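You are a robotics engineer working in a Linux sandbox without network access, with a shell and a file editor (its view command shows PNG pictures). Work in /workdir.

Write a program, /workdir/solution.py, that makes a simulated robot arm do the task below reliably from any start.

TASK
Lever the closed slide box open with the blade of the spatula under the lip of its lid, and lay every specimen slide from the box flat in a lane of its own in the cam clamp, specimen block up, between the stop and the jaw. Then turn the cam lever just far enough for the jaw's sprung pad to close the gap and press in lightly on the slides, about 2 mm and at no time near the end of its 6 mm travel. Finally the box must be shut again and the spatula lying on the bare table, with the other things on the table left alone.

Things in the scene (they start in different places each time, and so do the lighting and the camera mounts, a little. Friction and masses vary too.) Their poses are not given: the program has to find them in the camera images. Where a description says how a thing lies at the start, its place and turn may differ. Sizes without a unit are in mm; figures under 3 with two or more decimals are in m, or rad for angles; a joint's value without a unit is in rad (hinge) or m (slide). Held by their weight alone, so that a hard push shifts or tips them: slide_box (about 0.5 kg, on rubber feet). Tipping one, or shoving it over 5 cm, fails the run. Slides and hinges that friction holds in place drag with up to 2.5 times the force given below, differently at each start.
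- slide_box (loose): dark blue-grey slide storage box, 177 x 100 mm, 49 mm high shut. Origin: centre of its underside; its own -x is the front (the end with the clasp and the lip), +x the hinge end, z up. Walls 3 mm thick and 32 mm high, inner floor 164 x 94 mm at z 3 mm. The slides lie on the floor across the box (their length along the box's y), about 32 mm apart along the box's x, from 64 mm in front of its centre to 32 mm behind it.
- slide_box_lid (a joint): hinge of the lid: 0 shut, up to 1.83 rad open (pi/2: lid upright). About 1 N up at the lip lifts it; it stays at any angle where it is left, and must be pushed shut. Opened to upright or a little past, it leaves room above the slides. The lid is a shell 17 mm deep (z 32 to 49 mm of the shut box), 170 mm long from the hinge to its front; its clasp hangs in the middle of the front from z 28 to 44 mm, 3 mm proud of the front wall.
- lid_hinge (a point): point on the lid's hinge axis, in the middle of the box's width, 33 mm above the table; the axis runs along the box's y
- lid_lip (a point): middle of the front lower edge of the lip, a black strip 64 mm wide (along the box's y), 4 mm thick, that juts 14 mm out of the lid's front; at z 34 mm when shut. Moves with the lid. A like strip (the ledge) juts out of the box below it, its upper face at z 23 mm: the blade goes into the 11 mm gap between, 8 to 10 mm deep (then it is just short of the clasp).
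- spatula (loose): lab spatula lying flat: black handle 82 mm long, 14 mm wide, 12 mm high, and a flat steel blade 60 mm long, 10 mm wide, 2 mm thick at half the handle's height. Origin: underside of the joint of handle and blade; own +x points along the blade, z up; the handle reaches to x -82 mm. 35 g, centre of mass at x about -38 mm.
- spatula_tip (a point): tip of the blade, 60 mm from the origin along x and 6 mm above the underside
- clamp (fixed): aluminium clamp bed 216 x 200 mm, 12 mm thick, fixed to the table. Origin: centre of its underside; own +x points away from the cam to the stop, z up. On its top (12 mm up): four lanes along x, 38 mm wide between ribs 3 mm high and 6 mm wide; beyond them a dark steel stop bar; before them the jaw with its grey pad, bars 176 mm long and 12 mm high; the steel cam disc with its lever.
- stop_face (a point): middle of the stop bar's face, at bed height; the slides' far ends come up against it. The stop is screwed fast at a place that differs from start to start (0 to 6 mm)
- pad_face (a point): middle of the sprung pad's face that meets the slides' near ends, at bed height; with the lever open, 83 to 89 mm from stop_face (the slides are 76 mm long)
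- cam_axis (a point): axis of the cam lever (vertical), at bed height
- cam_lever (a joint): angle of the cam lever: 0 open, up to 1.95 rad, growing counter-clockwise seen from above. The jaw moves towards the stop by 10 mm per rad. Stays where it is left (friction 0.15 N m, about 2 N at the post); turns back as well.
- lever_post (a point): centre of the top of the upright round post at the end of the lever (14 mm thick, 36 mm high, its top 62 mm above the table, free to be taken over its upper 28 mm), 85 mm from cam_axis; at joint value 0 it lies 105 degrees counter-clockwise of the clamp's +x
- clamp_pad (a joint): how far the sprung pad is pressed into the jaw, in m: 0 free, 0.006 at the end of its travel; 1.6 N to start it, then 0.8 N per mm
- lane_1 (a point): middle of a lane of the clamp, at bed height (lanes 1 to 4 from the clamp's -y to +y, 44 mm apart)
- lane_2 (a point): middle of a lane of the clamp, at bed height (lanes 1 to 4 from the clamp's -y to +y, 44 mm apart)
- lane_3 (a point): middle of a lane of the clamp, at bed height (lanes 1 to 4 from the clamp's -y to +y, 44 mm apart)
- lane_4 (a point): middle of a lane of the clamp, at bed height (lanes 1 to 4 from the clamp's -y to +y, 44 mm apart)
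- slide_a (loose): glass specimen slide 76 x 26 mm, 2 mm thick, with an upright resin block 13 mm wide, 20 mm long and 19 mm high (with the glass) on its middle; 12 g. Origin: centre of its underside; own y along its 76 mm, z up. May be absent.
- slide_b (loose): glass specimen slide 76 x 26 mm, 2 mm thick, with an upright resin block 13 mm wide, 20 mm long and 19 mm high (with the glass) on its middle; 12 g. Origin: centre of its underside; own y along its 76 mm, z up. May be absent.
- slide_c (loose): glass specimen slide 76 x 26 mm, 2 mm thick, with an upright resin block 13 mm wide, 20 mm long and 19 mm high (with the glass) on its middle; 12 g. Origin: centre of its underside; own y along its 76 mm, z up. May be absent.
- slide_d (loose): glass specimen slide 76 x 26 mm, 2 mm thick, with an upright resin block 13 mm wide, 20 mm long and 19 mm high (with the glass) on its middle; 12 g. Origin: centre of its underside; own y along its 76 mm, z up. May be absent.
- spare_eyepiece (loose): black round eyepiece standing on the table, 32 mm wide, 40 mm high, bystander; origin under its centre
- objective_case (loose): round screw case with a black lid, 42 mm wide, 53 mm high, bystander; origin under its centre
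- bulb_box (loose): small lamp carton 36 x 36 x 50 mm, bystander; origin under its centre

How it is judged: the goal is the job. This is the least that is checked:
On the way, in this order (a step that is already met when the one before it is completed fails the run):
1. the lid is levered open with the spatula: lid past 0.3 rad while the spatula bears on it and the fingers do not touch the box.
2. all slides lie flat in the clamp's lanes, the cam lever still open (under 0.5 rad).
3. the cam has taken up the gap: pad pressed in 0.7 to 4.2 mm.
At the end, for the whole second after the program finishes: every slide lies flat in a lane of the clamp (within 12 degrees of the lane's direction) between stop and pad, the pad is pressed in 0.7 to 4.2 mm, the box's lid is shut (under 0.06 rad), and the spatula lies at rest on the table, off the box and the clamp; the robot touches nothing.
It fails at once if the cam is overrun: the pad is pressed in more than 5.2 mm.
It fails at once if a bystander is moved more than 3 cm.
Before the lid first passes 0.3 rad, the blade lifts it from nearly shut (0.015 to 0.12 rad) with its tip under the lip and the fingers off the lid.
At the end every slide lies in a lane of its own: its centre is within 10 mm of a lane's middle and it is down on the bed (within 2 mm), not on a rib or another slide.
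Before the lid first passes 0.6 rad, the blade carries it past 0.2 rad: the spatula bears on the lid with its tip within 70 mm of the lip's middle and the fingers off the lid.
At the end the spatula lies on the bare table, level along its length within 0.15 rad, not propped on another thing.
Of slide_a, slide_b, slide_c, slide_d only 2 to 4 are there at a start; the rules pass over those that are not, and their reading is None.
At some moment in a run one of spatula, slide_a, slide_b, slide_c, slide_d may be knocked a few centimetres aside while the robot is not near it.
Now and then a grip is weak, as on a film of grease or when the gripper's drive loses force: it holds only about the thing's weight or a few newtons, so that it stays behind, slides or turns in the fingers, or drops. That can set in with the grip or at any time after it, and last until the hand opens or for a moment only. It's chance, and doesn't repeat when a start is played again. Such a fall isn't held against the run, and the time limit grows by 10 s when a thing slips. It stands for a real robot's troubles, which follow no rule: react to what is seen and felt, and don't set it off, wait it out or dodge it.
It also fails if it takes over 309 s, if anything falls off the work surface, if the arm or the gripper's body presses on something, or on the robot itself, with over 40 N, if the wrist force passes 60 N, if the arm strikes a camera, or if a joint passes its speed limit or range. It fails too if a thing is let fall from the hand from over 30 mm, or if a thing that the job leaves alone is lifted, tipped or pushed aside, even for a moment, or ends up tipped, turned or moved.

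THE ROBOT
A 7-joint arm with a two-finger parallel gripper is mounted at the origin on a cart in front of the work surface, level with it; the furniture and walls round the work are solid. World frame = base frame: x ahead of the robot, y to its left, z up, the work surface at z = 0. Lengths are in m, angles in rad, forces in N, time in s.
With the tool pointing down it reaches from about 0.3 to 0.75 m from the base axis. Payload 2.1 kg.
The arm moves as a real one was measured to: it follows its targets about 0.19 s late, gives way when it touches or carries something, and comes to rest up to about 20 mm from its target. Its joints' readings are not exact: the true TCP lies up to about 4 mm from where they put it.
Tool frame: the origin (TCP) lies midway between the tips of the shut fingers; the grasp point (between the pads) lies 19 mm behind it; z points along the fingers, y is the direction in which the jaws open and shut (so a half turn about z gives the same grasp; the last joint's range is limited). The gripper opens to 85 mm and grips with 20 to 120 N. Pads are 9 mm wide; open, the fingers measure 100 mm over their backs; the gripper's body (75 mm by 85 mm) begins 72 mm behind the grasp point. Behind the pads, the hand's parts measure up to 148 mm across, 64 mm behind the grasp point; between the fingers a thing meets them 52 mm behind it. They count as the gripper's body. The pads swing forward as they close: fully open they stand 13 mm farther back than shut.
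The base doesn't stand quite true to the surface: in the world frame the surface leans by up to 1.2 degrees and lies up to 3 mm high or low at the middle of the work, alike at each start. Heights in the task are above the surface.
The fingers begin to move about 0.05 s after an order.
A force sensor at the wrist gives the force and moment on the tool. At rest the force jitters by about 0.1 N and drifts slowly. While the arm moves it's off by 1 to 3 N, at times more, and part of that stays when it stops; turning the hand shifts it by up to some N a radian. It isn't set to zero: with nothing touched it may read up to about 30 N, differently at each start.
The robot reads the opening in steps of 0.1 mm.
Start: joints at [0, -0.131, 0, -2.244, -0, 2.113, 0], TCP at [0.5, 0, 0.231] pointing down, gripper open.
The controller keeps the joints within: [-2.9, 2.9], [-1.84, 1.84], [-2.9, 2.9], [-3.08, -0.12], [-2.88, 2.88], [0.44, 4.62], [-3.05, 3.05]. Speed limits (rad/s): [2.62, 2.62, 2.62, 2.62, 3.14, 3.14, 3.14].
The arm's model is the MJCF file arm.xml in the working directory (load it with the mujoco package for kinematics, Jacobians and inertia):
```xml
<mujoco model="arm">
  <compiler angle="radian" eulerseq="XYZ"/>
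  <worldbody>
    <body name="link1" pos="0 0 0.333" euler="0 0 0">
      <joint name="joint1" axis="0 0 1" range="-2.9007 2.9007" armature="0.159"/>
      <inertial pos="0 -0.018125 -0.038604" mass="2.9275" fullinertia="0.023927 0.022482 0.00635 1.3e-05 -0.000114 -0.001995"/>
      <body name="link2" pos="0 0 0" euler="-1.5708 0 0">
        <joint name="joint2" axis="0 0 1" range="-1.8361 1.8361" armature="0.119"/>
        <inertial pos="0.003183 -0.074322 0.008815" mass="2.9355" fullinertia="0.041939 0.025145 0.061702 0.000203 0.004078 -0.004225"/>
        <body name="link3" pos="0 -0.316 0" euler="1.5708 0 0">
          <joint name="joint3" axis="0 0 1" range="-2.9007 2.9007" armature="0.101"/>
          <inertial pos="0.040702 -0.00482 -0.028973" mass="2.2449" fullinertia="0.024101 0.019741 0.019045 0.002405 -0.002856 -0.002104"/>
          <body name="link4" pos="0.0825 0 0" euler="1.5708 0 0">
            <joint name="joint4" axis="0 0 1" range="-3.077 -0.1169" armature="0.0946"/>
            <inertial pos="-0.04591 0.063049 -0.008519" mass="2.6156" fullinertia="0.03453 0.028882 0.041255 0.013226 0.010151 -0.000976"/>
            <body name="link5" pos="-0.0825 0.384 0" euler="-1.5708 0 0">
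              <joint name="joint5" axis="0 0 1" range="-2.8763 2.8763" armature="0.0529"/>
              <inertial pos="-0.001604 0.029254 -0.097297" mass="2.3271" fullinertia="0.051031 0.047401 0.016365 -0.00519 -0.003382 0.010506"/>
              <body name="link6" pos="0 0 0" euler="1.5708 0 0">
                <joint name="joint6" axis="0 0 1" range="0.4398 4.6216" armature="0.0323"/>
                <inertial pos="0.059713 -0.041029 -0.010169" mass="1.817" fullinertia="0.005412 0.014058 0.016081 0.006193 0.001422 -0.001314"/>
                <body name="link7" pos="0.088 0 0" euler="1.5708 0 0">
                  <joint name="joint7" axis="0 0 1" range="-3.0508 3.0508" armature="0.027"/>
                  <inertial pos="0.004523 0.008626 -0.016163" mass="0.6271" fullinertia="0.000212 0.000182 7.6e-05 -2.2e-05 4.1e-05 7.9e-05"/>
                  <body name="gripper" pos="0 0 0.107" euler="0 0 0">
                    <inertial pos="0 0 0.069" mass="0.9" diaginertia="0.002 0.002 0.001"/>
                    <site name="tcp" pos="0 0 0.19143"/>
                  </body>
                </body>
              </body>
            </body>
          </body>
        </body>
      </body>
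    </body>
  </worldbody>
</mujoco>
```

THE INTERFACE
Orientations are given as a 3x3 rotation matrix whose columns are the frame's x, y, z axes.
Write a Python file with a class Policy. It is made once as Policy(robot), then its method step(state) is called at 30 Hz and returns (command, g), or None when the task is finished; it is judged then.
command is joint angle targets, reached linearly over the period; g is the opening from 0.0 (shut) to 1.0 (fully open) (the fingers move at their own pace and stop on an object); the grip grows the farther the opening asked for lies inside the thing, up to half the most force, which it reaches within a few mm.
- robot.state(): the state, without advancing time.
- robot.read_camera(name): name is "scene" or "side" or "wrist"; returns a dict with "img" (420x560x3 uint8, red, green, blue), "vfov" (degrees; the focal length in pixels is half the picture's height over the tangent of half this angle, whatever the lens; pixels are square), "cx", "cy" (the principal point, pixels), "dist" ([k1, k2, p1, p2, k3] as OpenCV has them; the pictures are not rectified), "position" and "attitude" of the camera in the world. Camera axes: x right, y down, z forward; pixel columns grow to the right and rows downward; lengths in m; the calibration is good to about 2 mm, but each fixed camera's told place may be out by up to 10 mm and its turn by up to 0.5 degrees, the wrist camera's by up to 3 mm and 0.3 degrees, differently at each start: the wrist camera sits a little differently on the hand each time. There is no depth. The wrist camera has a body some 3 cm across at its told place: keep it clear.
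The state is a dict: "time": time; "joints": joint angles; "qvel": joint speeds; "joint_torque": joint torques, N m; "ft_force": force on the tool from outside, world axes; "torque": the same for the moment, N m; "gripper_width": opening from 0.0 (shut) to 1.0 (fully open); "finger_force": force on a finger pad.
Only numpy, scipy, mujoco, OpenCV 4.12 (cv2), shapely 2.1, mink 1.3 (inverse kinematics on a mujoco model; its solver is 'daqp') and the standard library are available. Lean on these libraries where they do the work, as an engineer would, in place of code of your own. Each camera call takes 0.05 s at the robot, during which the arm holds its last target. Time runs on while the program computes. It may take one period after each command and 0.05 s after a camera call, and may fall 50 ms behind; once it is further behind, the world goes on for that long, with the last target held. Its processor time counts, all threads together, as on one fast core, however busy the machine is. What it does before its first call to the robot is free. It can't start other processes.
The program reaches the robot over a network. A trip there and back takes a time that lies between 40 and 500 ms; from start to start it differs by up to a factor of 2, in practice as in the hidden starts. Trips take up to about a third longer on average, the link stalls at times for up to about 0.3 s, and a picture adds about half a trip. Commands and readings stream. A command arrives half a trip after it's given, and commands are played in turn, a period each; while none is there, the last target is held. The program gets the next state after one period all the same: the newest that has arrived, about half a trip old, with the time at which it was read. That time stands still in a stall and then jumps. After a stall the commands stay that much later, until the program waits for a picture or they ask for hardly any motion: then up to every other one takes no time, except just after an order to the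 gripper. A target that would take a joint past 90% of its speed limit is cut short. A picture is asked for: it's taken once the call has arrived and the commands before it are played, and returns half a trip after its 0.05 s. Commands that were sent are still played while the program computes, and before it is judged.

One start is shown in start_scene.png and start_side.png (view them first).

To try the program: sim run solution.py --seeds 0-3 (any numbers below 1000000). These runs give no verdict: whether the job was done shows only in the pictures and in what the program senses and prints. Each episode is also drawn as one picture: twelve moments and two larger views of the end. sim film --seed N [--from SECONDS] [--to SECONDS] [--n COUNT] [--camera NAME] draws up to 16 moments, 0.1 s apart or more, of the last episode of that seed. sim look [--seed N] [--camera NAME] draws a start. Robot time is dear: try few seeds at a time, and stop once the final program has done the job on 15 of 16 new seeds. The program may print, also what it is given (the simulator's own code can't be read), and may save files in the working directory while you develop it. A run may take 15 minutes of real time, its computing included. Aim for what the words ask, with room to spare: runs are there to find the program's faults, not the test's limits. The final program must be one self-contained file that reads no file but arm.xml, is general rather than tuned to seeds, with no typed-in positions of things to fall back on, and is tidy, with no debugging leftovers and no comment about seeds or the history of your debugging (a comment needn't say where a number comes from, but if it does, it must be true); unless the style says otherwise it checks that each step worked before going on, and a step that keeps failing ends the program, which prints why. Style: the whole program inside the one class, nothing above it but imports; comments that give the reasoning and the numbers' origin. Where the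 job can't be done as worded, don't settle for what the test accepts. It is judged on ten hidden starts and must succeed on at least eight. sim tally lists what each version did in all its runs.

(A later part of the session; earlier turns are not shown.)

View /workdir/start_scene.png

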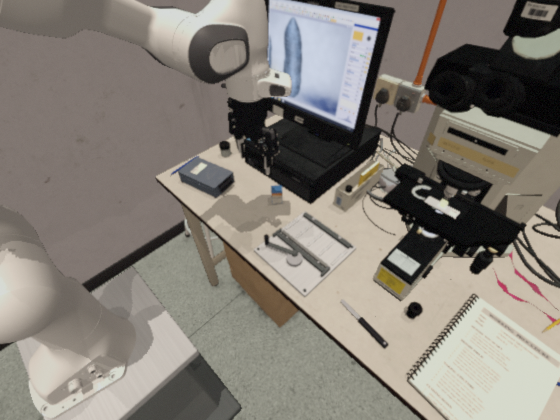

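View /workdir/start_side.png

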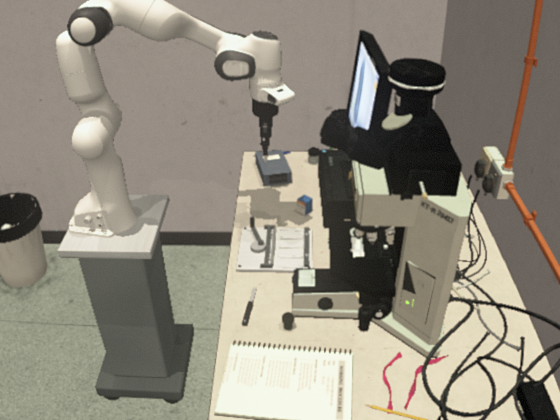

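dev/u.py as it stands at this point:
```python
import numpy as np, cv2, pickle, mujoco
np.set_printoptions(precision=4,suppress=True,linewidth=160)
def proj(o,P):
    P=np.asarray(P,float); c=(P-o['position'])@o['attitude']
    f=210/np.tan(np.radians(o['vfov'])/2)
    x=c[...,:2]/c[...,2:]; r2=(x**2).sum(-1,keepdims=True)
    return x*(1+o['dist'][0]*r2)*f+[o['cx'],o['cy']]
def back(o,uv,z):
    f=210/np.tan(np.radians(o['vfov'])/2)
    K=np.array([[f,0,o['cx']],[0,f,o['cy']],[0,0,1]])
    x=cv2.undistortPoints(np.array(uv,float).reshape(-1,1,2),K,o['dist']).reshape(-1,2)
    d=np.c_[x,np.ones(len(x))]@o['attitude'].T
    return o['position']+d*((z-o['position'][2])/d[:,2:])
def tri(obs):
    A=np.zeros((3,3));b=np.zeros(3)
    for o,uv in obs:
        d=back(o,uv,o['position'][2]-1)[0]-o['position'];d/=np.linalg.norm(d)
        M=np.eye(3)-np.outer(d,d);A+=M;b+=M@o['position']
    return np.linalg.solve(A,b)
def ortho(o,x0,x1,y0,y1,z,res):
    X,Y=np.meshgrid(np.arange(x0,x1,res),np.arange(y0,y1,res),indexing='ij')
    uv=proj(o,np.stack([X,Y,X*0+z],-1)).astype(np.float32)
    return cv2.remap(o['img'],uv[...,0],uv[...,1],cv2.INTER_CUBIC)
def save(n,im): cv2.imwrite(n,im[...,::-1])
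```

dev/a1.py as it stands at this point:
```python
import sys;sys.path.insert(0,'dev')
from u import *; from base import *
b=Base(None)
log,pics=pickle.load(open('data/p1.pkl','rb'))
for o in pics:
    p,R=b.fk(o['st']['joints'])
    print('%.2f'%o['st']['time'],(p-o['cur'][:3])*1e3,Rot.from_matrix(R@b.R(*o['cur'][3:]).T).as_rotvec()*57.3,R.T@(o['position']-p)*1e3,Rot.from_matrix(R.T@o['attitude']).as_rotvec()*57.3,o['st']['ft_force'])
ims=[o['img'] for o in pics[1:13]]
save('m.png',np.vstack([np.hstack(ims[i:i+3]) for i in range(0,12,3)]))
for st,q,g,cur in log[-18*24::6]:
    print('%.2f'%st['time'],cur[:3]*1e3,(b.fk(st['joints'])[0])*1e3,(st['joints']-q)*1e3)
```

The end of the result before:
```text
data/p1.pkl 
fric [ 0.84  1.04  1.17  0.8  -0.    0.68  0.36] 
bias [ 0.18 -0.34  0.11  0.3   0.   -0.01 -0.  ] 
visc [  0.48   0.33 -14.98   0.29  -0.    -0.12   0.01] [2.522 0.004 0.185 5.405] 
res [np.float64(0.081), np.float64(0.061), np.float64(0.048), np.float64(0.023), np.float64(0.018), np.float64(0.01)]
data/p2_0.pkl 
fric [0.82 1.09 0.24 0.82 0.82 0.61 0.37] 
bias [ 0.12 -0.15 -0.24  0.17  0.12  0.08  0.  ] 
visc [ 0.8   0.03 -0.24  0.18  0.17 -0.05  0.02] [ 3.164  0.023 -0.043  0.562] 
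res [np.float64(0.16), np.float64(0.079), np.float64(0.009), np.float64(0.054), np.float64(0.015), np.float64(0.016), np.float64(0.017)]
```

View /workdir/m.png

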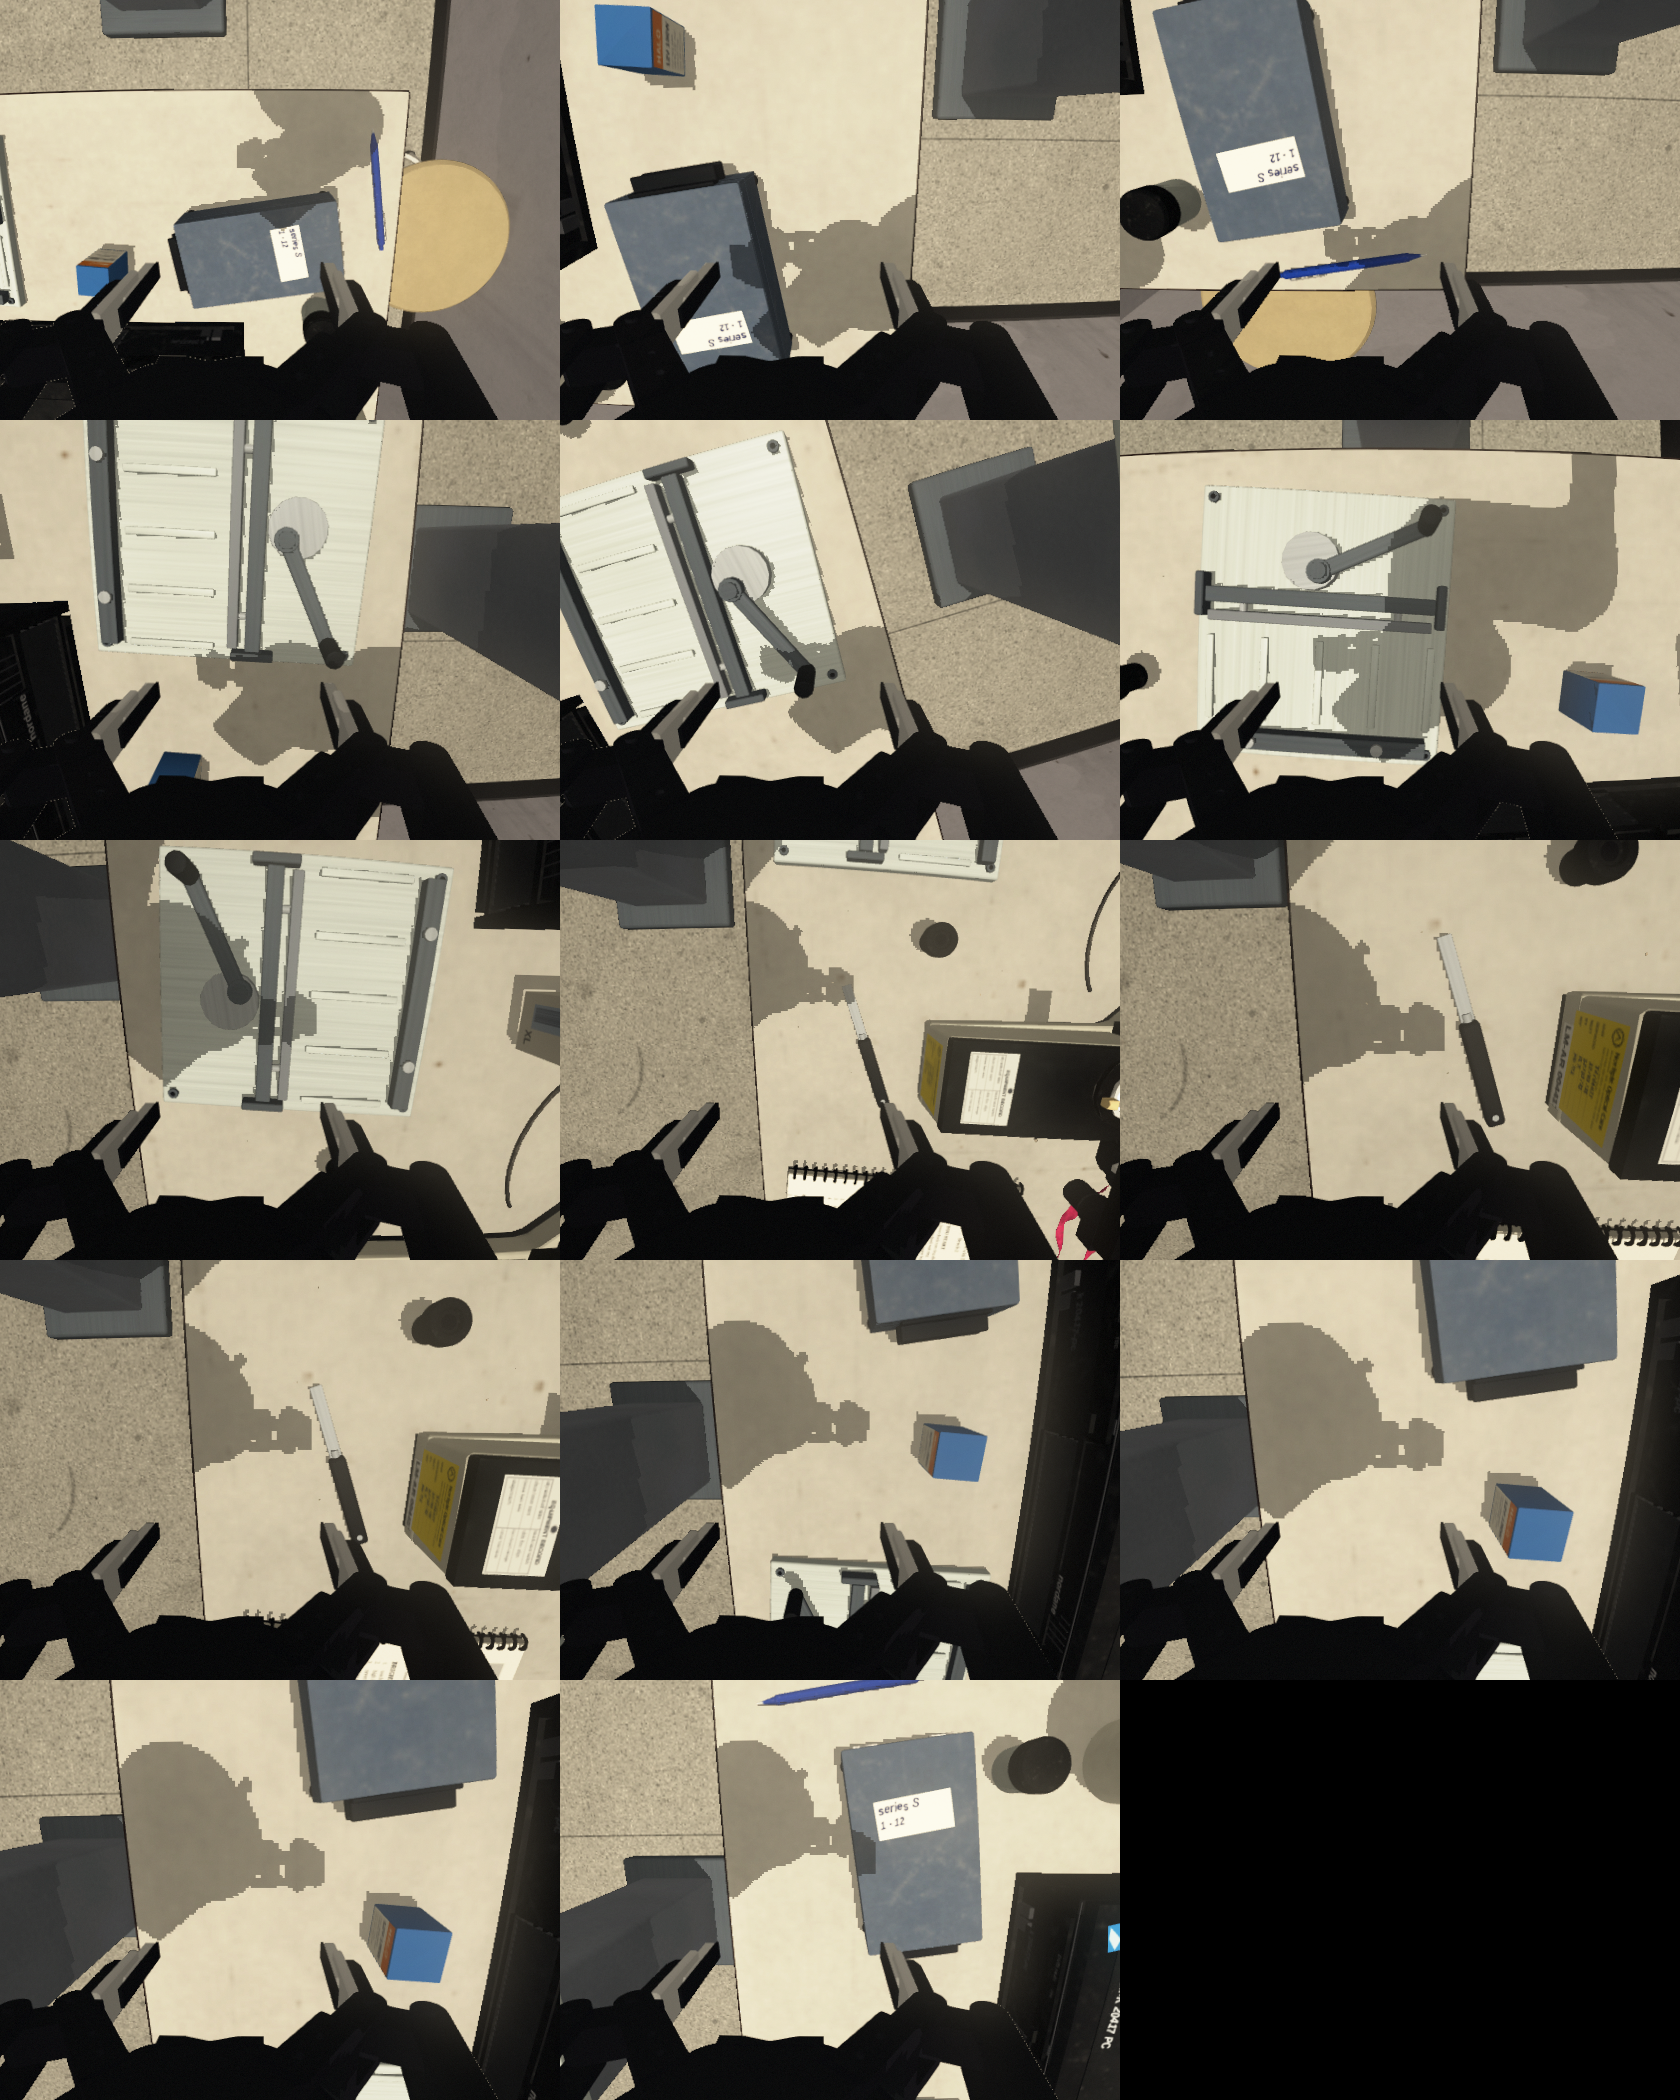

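```bash
cd /workdir; for s in $(seq 2 21); do sim look --seed $s --camera side; done > /tmp/l.txt; python - <<'E'
import sys;sys.path.insert(0,'dev')
from u import *
D=pickle.load(open('data/p0.pkl','rb'))
ims=[]
for l in open('/tmp/l.txt'):
    im=cv2.imread(l.split()[-1])[...,::-1]
    ims.append(cv2.resize(im[130:370,200:360],None,fx=2.2,fy=2.2,interpolation=cv2.INTER_CUBIC))
save('m.png',np.vstack([np.hstack(ims[i:i+5]) for i in range(0,20,5)]))
log,pics=pickle.load(open('data/p2_0.pkl','rb'))
im=ortho(pics[9],.40,.68,-.22,.06,.024,.0002)
for k in range(0,1400,100): cv2.line(im,(0,k),(20,k),(255,0,0));cv2.line(im,(k,0),(k,20),(255,0,0))
save('m2.png',im)
print(tri([(pics[1],(140+556/2.4,655/2.4)),(pics[2],(200+(1232-1008)/2.4,20+712/2.4))]))
print('mic top',tri([(pics[10],(942-560,1130-840)),(pics[12],(443,1527-1260+10))]))
E
```

View /workdir/m.png

View /workdir/m2.png

```text
[ 0.6099 -0.3494 -0.0439]
mic top [ 0.563  -0.4103  0.099 ]
```

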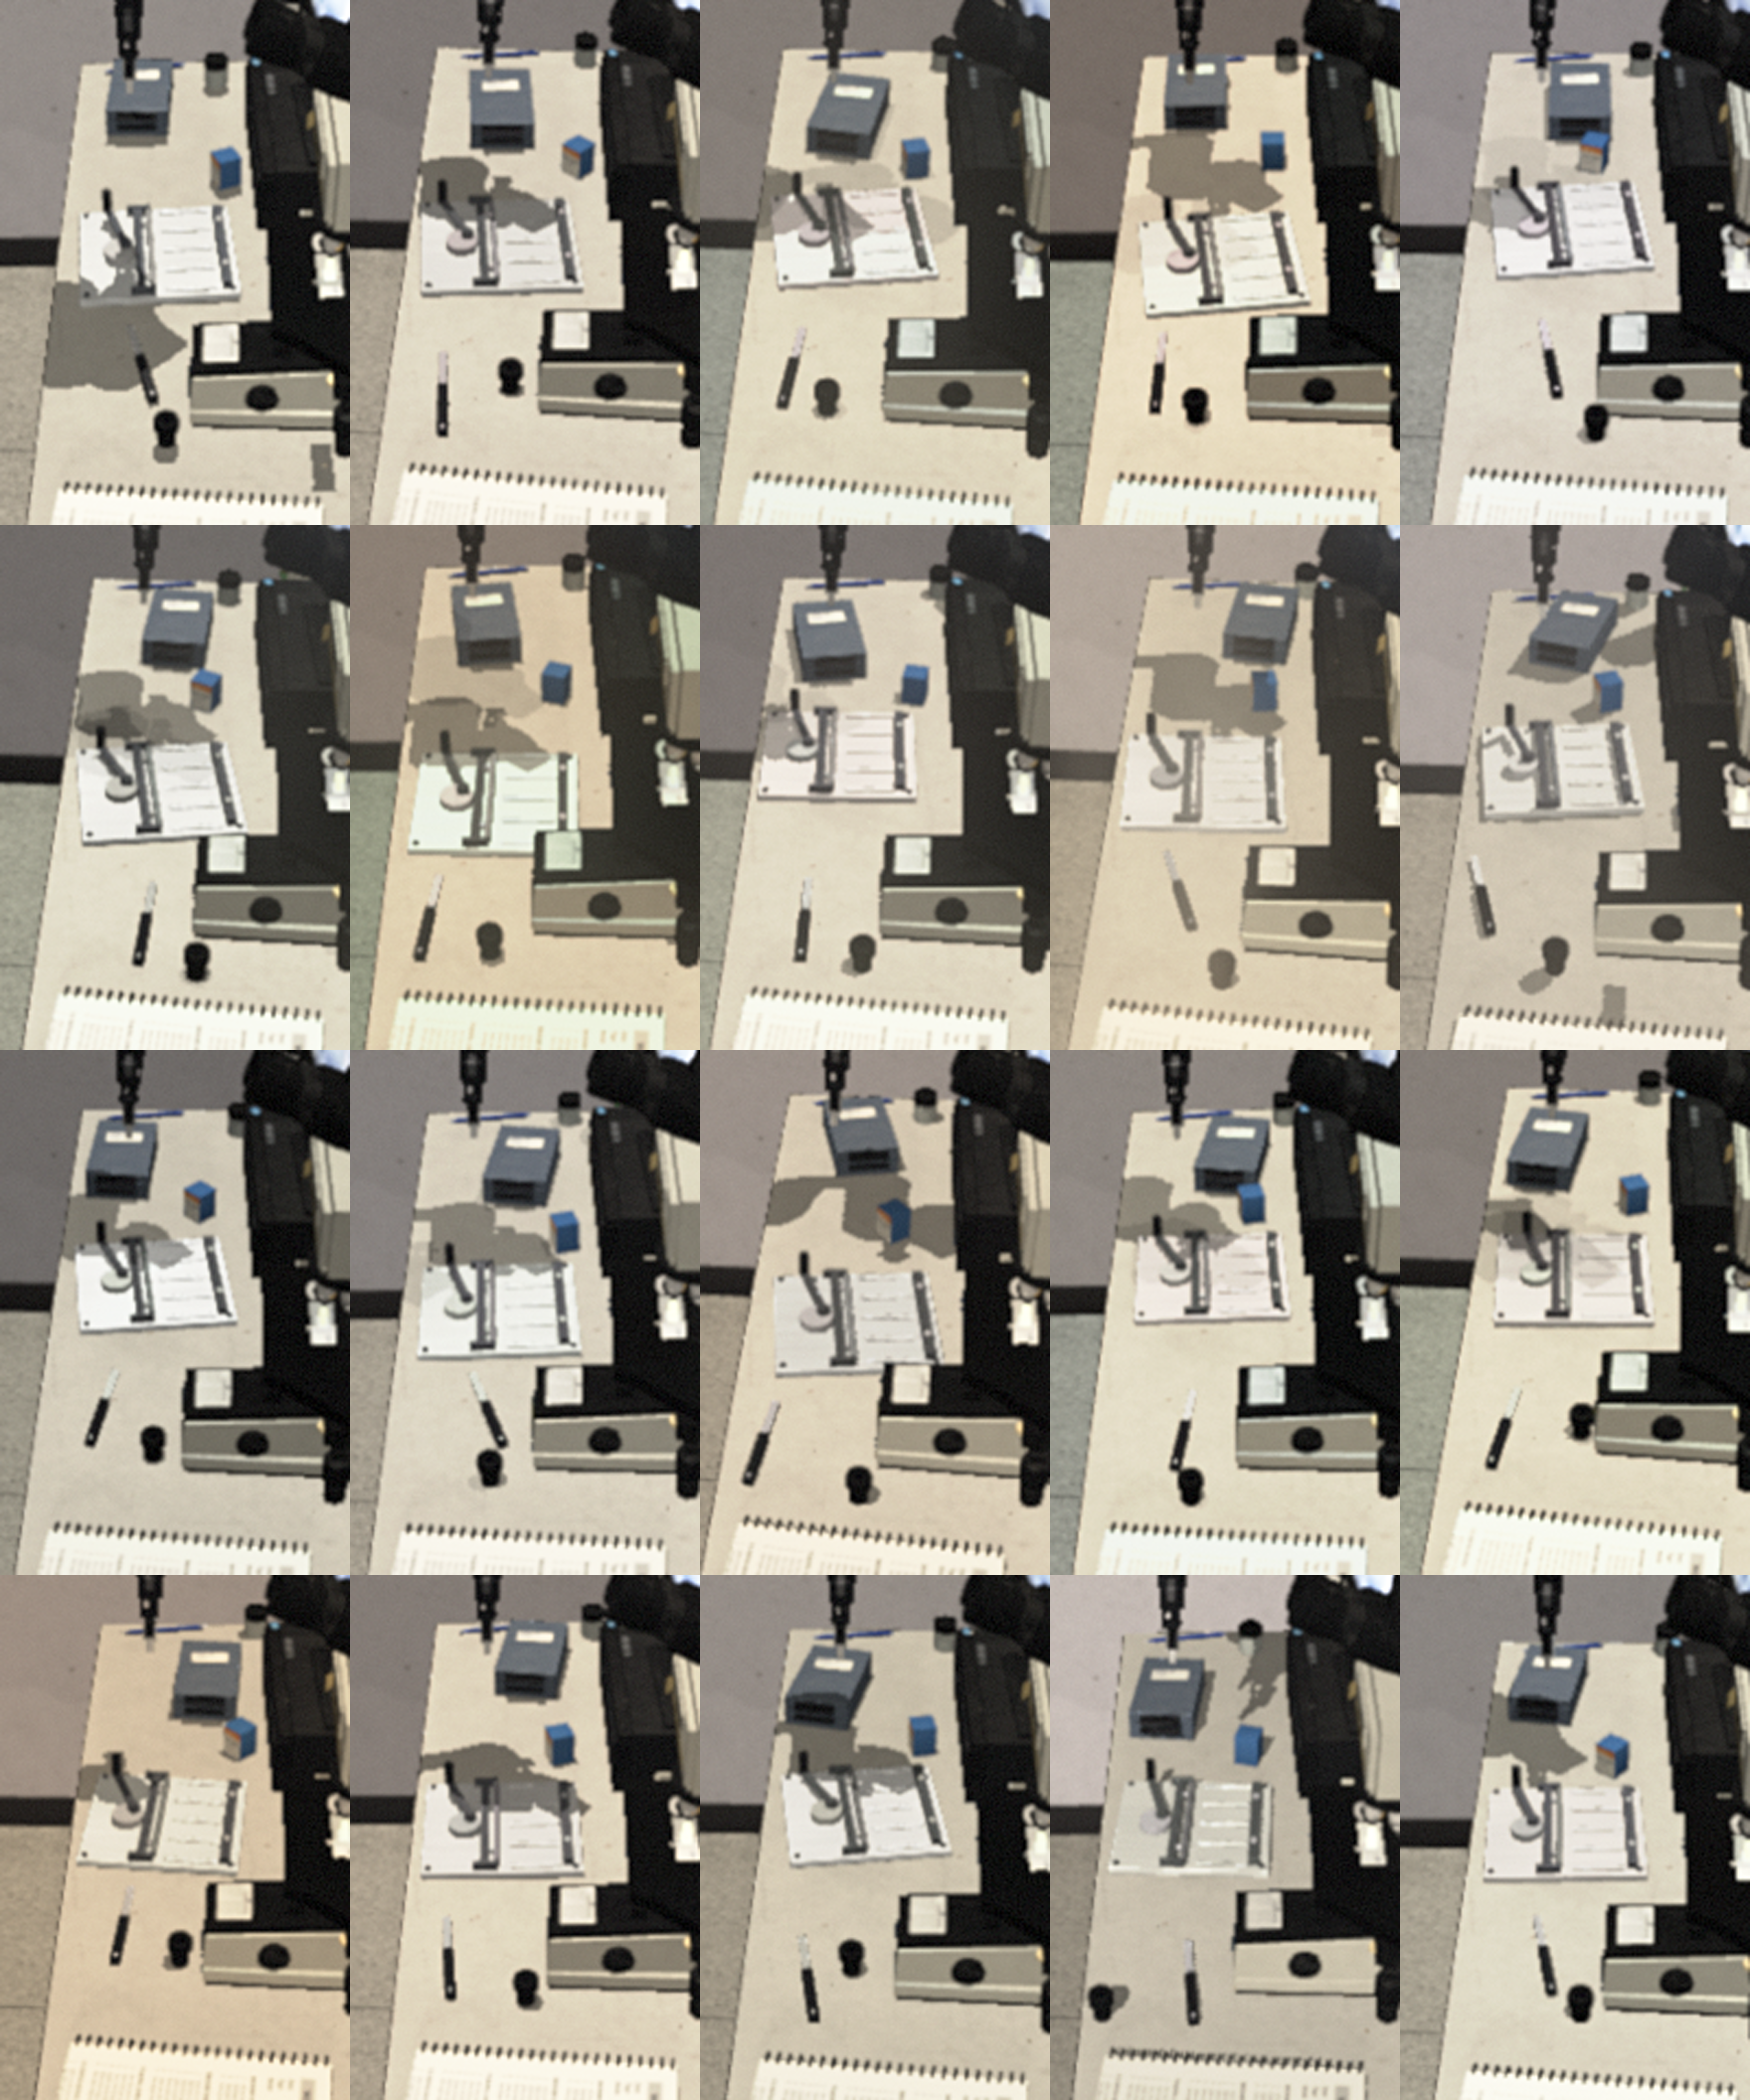

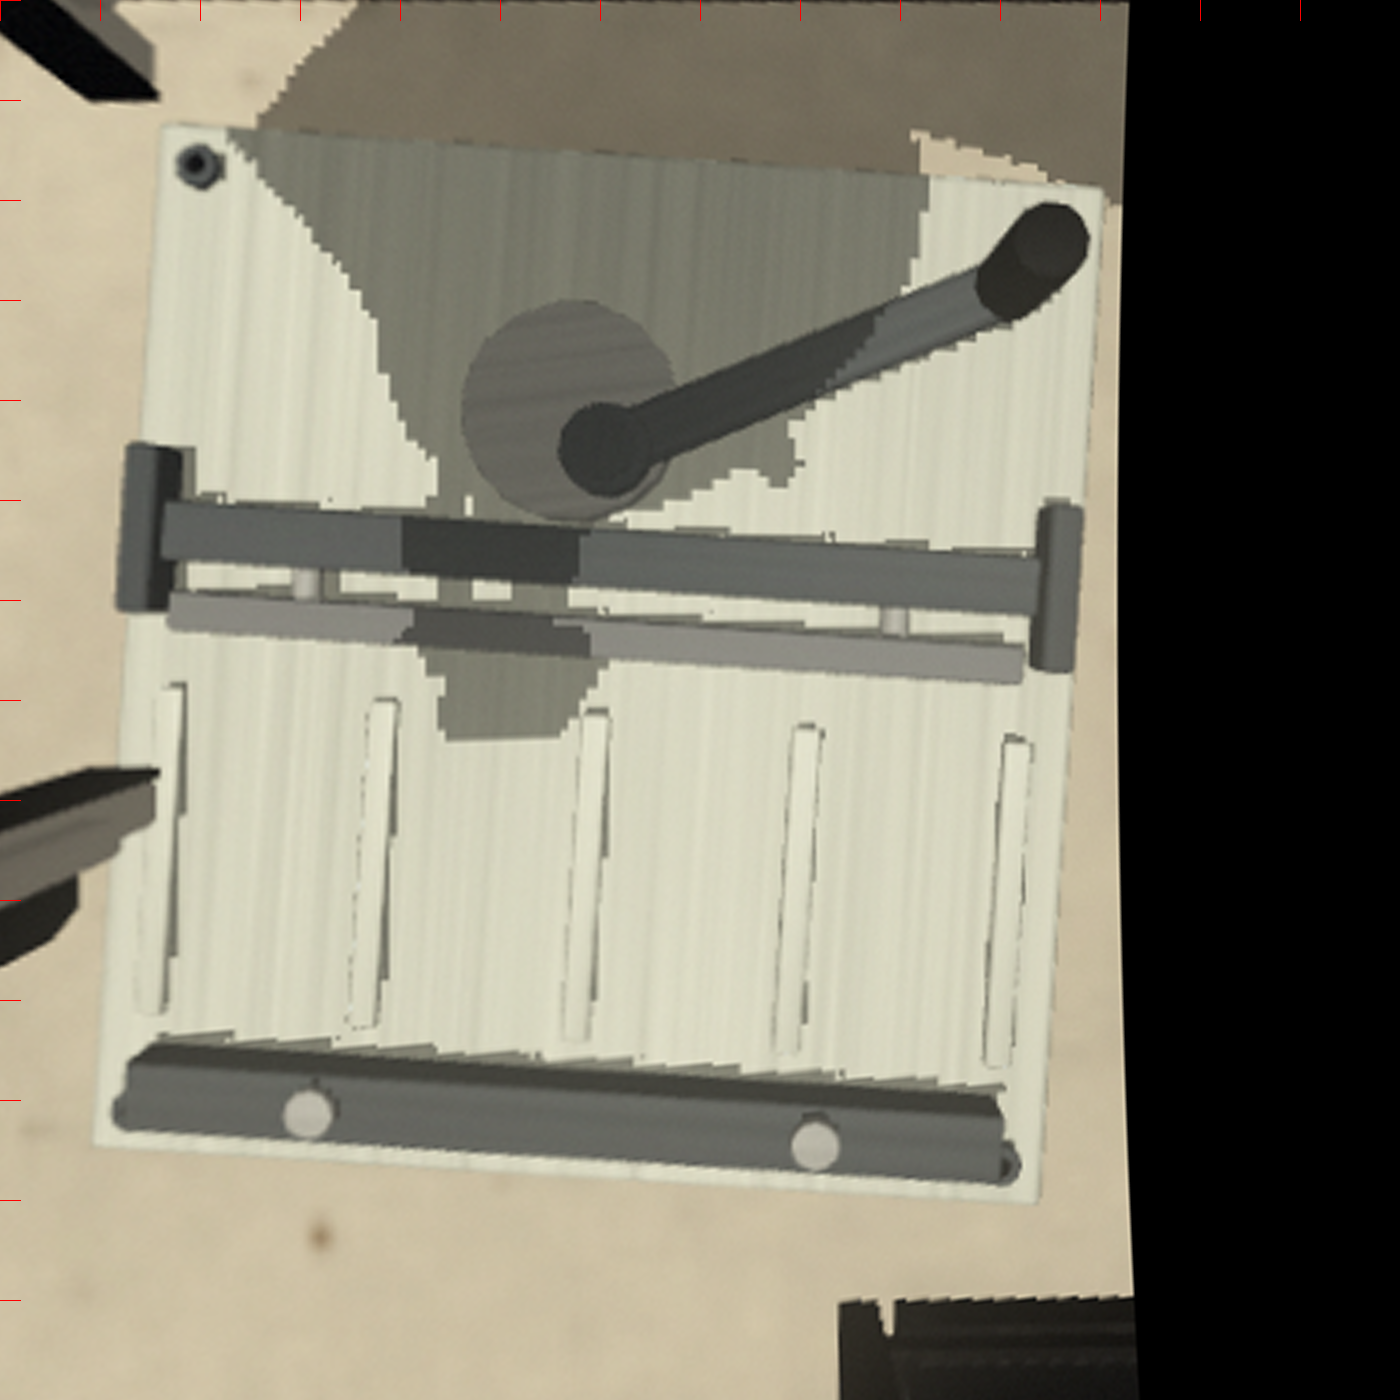

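```bash
cd /workdir; cat > dev/vis.py <<'E'

    # ------------------------------------------------------------------ pictures
    @staticmethod
    def place(T, points):
        return np.asarray(points) @ T[:3, :3].T + T[:3, 3]

    @staticmethod
    def block(x0, x1, y0, y1, z0, z1):
        return np.array([(x, y, z) for x in (x0, x1) for y in (y0, y1) for z in (z0, z1)]) / 1000

    @staticmethod
    def pillar(x, y, r, z0, z1):
        a = np.arange(16) * np.pi / 8
        return np.vstack([np.c_[x + r * np.cos(a), y + r * np.sin(a), z + 0 * a] for z in (z0, z1)]) / 1000

    def digest(self, shot, state):
        f = shot["img"].shape[0] / 2 / np.tan(np.radians(shot["vfov"]) / 2)
        K = np.array([[f, 0, shot["cx"]], [0, f, shot["cy"]], [0, 0, 1]])
        maps = cv2.initUndistortRectifyMap(K, np.array(shot["dist"]), None, K, shot["img"].shape[1::-1], cv2.CV_32FC1)
        img = cv2.remap(shot["img"], *maps, cv2.INTER_CUBIC).astype(np.float32)
        hand = self.hand(state["joints"])
        view = dict(img=img, K=K, R=np.array(shot["attitude"]), p=shot["position"] + hand[:3, :3] @ self.eye, hand=hand)
        view["clear"] = np.zeros(img.shape[:2], np.uint8)
        view["clear"][3:-3, 3:-3] = 1
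        for solid in self.gripper_solids(state["gripper_width"] * 85):
            self.paint(view["clear"], view, self.place(hand, solid), 0)
        return view

    def gripper_solids(self, width):
        w, z = width / 2, -self.setback(width)
        solids = [self.block(-30, 40, -90, 90, -110, -76)]
        for s in (-1, 1):
            solids += [self.block(-6, 6, s * (w - 1), s * (w + 9), z - 50, z + 1),
                       self.block(-9, 9, s * (w + 1), s * (w + 16), z - 55, z - 20),
                       np.vstack([self.block(-17, 17, s * (w + 4), s * (w + 28), z - 55, z - 42),
                                  self.block(-20, 20, s * 15, s * 72, -100, -85)])]
        return solids

    @staticmethod
    def setback(width):
        return 13 * (width / 85) ** 2.3

    @staticmethod
    def project(view, points):
        c = (points - view["p"]) @ view["R"] @ view["K"].T
        return c[..., :2] / np.maximum(c[..., 2:], .02)

    def paint(self, canvas, view, solid, value):
        hull = cv2.convexHull(np.round(self.project(view, solid) * 16).astype(np.int32))
        cv2.fillConvexPoly(canvas, hull, value, shift=4)

    @staticmethod
    def sample(image, uv, mode=cv2.INTER_LINEAR):
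        uv = uv.astype(np.float32)
        return cv2.remap(image, uv[..., 0], uv[..., 1], mode)

    def edges(self, view, shade, solids, reach):
        """Outline points of the solids and how far outward of each the picture's edge lies."""
        cover = np.zeros(shade.shape, np.uint8)
        rows, first = [], 0
        for k, solid in enumerate(solids):
            self.paint(cover, view, solid, 1)
            uv = self.project(view, solid)
            a = cv2.convexHull(uv.astype(np.float32), returnPoints=False)[:, 0]
            b = np.roll(a, -1)
            along = uv[b] - uv[a]
            length = np.linalg.norm(along, axis=1) + 1e-9
            count = np.minimum(np.round(length / 3), 200).astype(int)
            e = np.repeat(range(len(a)), count)
            t = (np.arange(len(e)) - np.repeat(np.cumsum(count) - count, count) + .5) / count[e]
            normal = (along[:, ::-1] * [1, -1] / length[:, None])[e]
            rows.append(np.c_[a[e] + first, b[e] + first, t, normal, uv[a[e]] + t[:, None] * along[e], k + 0 * t])
            first += len(solid)
        rows = np.vstack(rows)
        normal, uv = rows[:, 3:5], rows[:, 5:7]
        steps = np.arange(-reach - 1, reach + 1.1, .5)
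        line = uv[:, None] + steps[:, None] * normal[:, None]
        if not len(rows):
            return rows, np.zeros(0)
        keep = self.sample(view["clear"], line, cv2.INTER_NEAREST).all(1)
        keep &= ~self.sample(cover, uv[:, None] + [[2], [3]] * normal[:, None], cv2.INTER_NEAREST).any(1)
        profile = self.sample(shade, line, cv2.INTER_CUBIC)[keep]
        rise = profile[:, 3:] - profile[:, :-3]
        contrast = rise / (np.abs(profile[:, 3:] + profile[:, :-3]) / 2 + 15)
        mid, n = (steps[3:] + steps[:-3]) / 2, np.arange(len(rise))
        peak = (rise[:, 1:-1] >= rise[:, :-2]) & (rise[:, 1:-1] > rise[:, 2:])
        i = 1 + np.argmax(contrast[:, 1:-1] * peak * (1 - .4 * (mid[1:-1] / reach) ** 2), axis=1)
        l, c, r = rise[n, i - 1], rise[n, i], rise[n, i + 1]
        shift = mid[i] + .25 * (r - l) / np.maximum(2 * c - l - r, 1e-6)
        return rows[keep], np.where(peak[n, i - 1] & (contrast[n, i] > .1), shift, np.nan)

    def fit(self, views, build, x0, sigma, reaches=(8, 5, 3, 2), tint=(.4, .4, .2)):
        x0, sigma = np.array(x0, float), np.array(sigma, float)
        x, free = x0.copy(), np.flatnonzero(sigma)
        shades = [cv2.transform(v["img"], np.array([tint])) for v in views]
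        for reach in reaches:
            solids = build(x)
            corners = np.array([np.vstack(solids)] + [np.vstack(build(x + 1e-3 * sigma * (np.arange(len(x)) == i))) for i in free])
            J, shift, part = [], [], []
            for view, shade in zip(views, shades):
                rows, s = self.edges(view, shade, solids, reach)
                uv = self.project(view, corners)
                slope = (uv[1:] - uv[0]) / 1e-3
                a, b, t = rows[:, 0].astype(int), rows[:, 1].astype(int), rows[:, 2:3]
                J.append(((slope[:, a] * (1 - t) + slope[:, b] * t) * rows[:, 3:5]).sum(2).T)
                shift.append(s)
                part.append(rows[:, 7].astype(int))
            J, shift, part = np.vstack(J), np.concatenate(shift), np.concatenate(part)
            ok, off, d = np.isfinite(shift), (x - x0)[free] / sigma[free], np.zeros(len(free))
            for _ in range(8):
                w = 1 / (1 + ((shift[ok] - J[ok] @ d) / (.2 * reach)) ** 2)
                d = np.linalg.solve((J[ok].T * w) @ J[ok] + np.eye(len(free)), (J[ok].T * w) @ shift[ok] - off)
            x[free] += d * sigma[free]
        good = np.abs(shift - J @ d) < .8
        self.dbg = (shift - J @ d, part)
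        return x, np.bincount(part, good, len(solids)), np.bincount(part, minlength=len(solids))
E
cat dev/ctl.py dev/vis.py > dev/pv.py
cat > dev/g1.py <<'E'
import sys;sys.path.insert(0,'dev')
from u import *; import pv
P=pv.Policy(None);P.eye=np.zeros(3)
def draw(v,solids,S=3,crop=None,clear=False):
    im=np.clip(v['img'],0,255); im=(255*(im/255)**.8).astype(np.uint8)
    if clear: im[...,2][v['clear']==0]=150
    im=cv2.resize(im,None,fx=S,fy=S,interpolation=cv2.INTER_CUBIC)
    for s in solids:
        h=cv2.convexHull((((P.project(v,s)+.5)*S-.5)*16).round().astype(np.int32)); cv2.polylines(im,[h],True,(255,0,0),1,cv2.LINE_AA,4)
    return im if crop is None else im[crop[0]*S:crop[1]*S,crop[2]*S:crop[3]*S]
def pads(x,w=42.5,z=-13): return [P.block(-x[5],x[5],s*w,s*(w+x[3]),z-x[4],z)-x[:3] for s in (-1,1)]
def toolview(o):
    v=P.digest(o,o['st']);H=v['hand'];v['R']=H[:3,:3].T@v['R'];v['p']=H[:3,:3].T@(v['p']-H[:3,3]);v['clear'][:]=1;v['clear'][300:]=0;return v
if __name__=='__main__':
  ims=[]
  for fn in ['data/p1.pkl','data/p2_0.pkl']:
    pics=[o for o in pickle.load(open(fn,'rb'))[1] if o['name']=='wrist']
    op=[o for o in pics if o['st']['gripper_width']>.99]
    vs=[toolview(o) for o in op]
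    print(vs[0]['p'])
    for v in vs:
        x,g,n=P.fit([v],pads,[0,0,0,1.2,46,4.5],[.003,.003,.003,0,0,0]);print(x[:3]*1e3,g,n)
    x,g,n=P.fit(vs,pads,[0,0,0,1.2,46,4.5],[.003,.003,.003,1,0,1]);print(x[:3]*1e3,x[3:],g,n)
    ims.append(draw(vs[4],pads(x),6,(230,330,110,380)))
    for o in pics:
        if o['st']['gripper_width']<.99:
            y,g,n=P.fit([toolview(o)],lambda y:pads(x,y[0],y[1]),[o['st']['gripper_width']*42.5,-2],[2,3]);print(o['st']['gripper_width']*42.5,y,g,n)
    if fn=='data/p1.pkl':
        P.eye=x[:3];ims2=[draw(P.digest(o,o['st']),[],1,clear=True) for o in (pics[7],pics[11],pics[12])];P.eye=np.zeros(3)
  ims.append(np.hstack(ims2)[:,:1620])
  save('m.png',np.vstack(ims))
E
python dev/g1.py
```

View /workdir/m.png

```text
[-0.0757 -0.0172 -0.1698]
[-1.7595  1.0748  0.8491] [25. 29.] [25 29]
[-1.7543  1.0885  0.6251] [25. 29.] [25 29]
[-1.7002  1.1486 -2.605 ] [25. 24.] [28 32]
[-1.7604  1.0714  0.8498] [25. 29.] [25 29]
[-1.751   1.0864  0.7171] [25. 29.] [25 29]
[-1.7452  1.0902  0.6975] [25. 29.] [25 29]
[-1.754   1.0944  0.6508] [25. 29.] [25 29]
[-1.7524  1.0776  0.7367] [25. 29.] [25 29]
[-1.742   1.0868  0.8575] [25. 29.] [25 29]
[-1.7481  1.0826  0.7122] [25. 29.] [25 29]
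[-1.7397  1.0871  0.7448] [25. 29.] [25 29]
[-1.9158  1.0416  0.659 ] [ 1.3574 46.      4.4205] [270. 318.] [275 319]
21.21516393442623 [21.2925 -1.5303] [31. 34.] [31 34]
10.607581967213115 [10.6115  0.028 ] [28. 32.] [33 33]
0.0 [-0.0394  0.4266] [ 5. 22.] [24 26]
[-0.0757 -0.0172 -0.1698]
[-1.3194 -1.8292  0.0971] [26. 29.] [26 29]
[-1.3149 -1.8445  0.0777] [26. 29.] [26 29]
[-1.3372 -1.826  -0.0056] [26. 30.] [26 30]
[-1.2949 -1.8005  0.0741] [26. 28.] [26 29]
[-1.3339 -1.8294  0.0734] [26. 29.] [26 29]
[-1.3302 -1.8352 -0.0058] [26. 30.] [26 30]
[-1.3233 -1.8473  0.0919] [26. 29.] [26 29]
[-1.3106 -1.824   0.0777] [26. 29.] [26 29]
[-1.2817 -1.8553  0.1207] [25. 28.] [26 29]
[-1.2465 -1.894   0.0104] [26. 28.] [26 29]
[-1.2943 -1.8392  0.0906] [26. 28.] [26 29]
[-1.3851 -1.9041  0.1357] [26. 28.] [26 29]
[-1.3639 -1.8888  0.0403] [26. 29.] [26 29]
[-1.3291 -1.7927  0.1482] [26. 29.] [26 29]
[-1.3029 -1.7944  0.0211] [26. 31.] [26 31]
[-1.4042 -1.8625 -0.0013] [ 1.2699 46.      4.4956] [389. 433.] [390 436]
```

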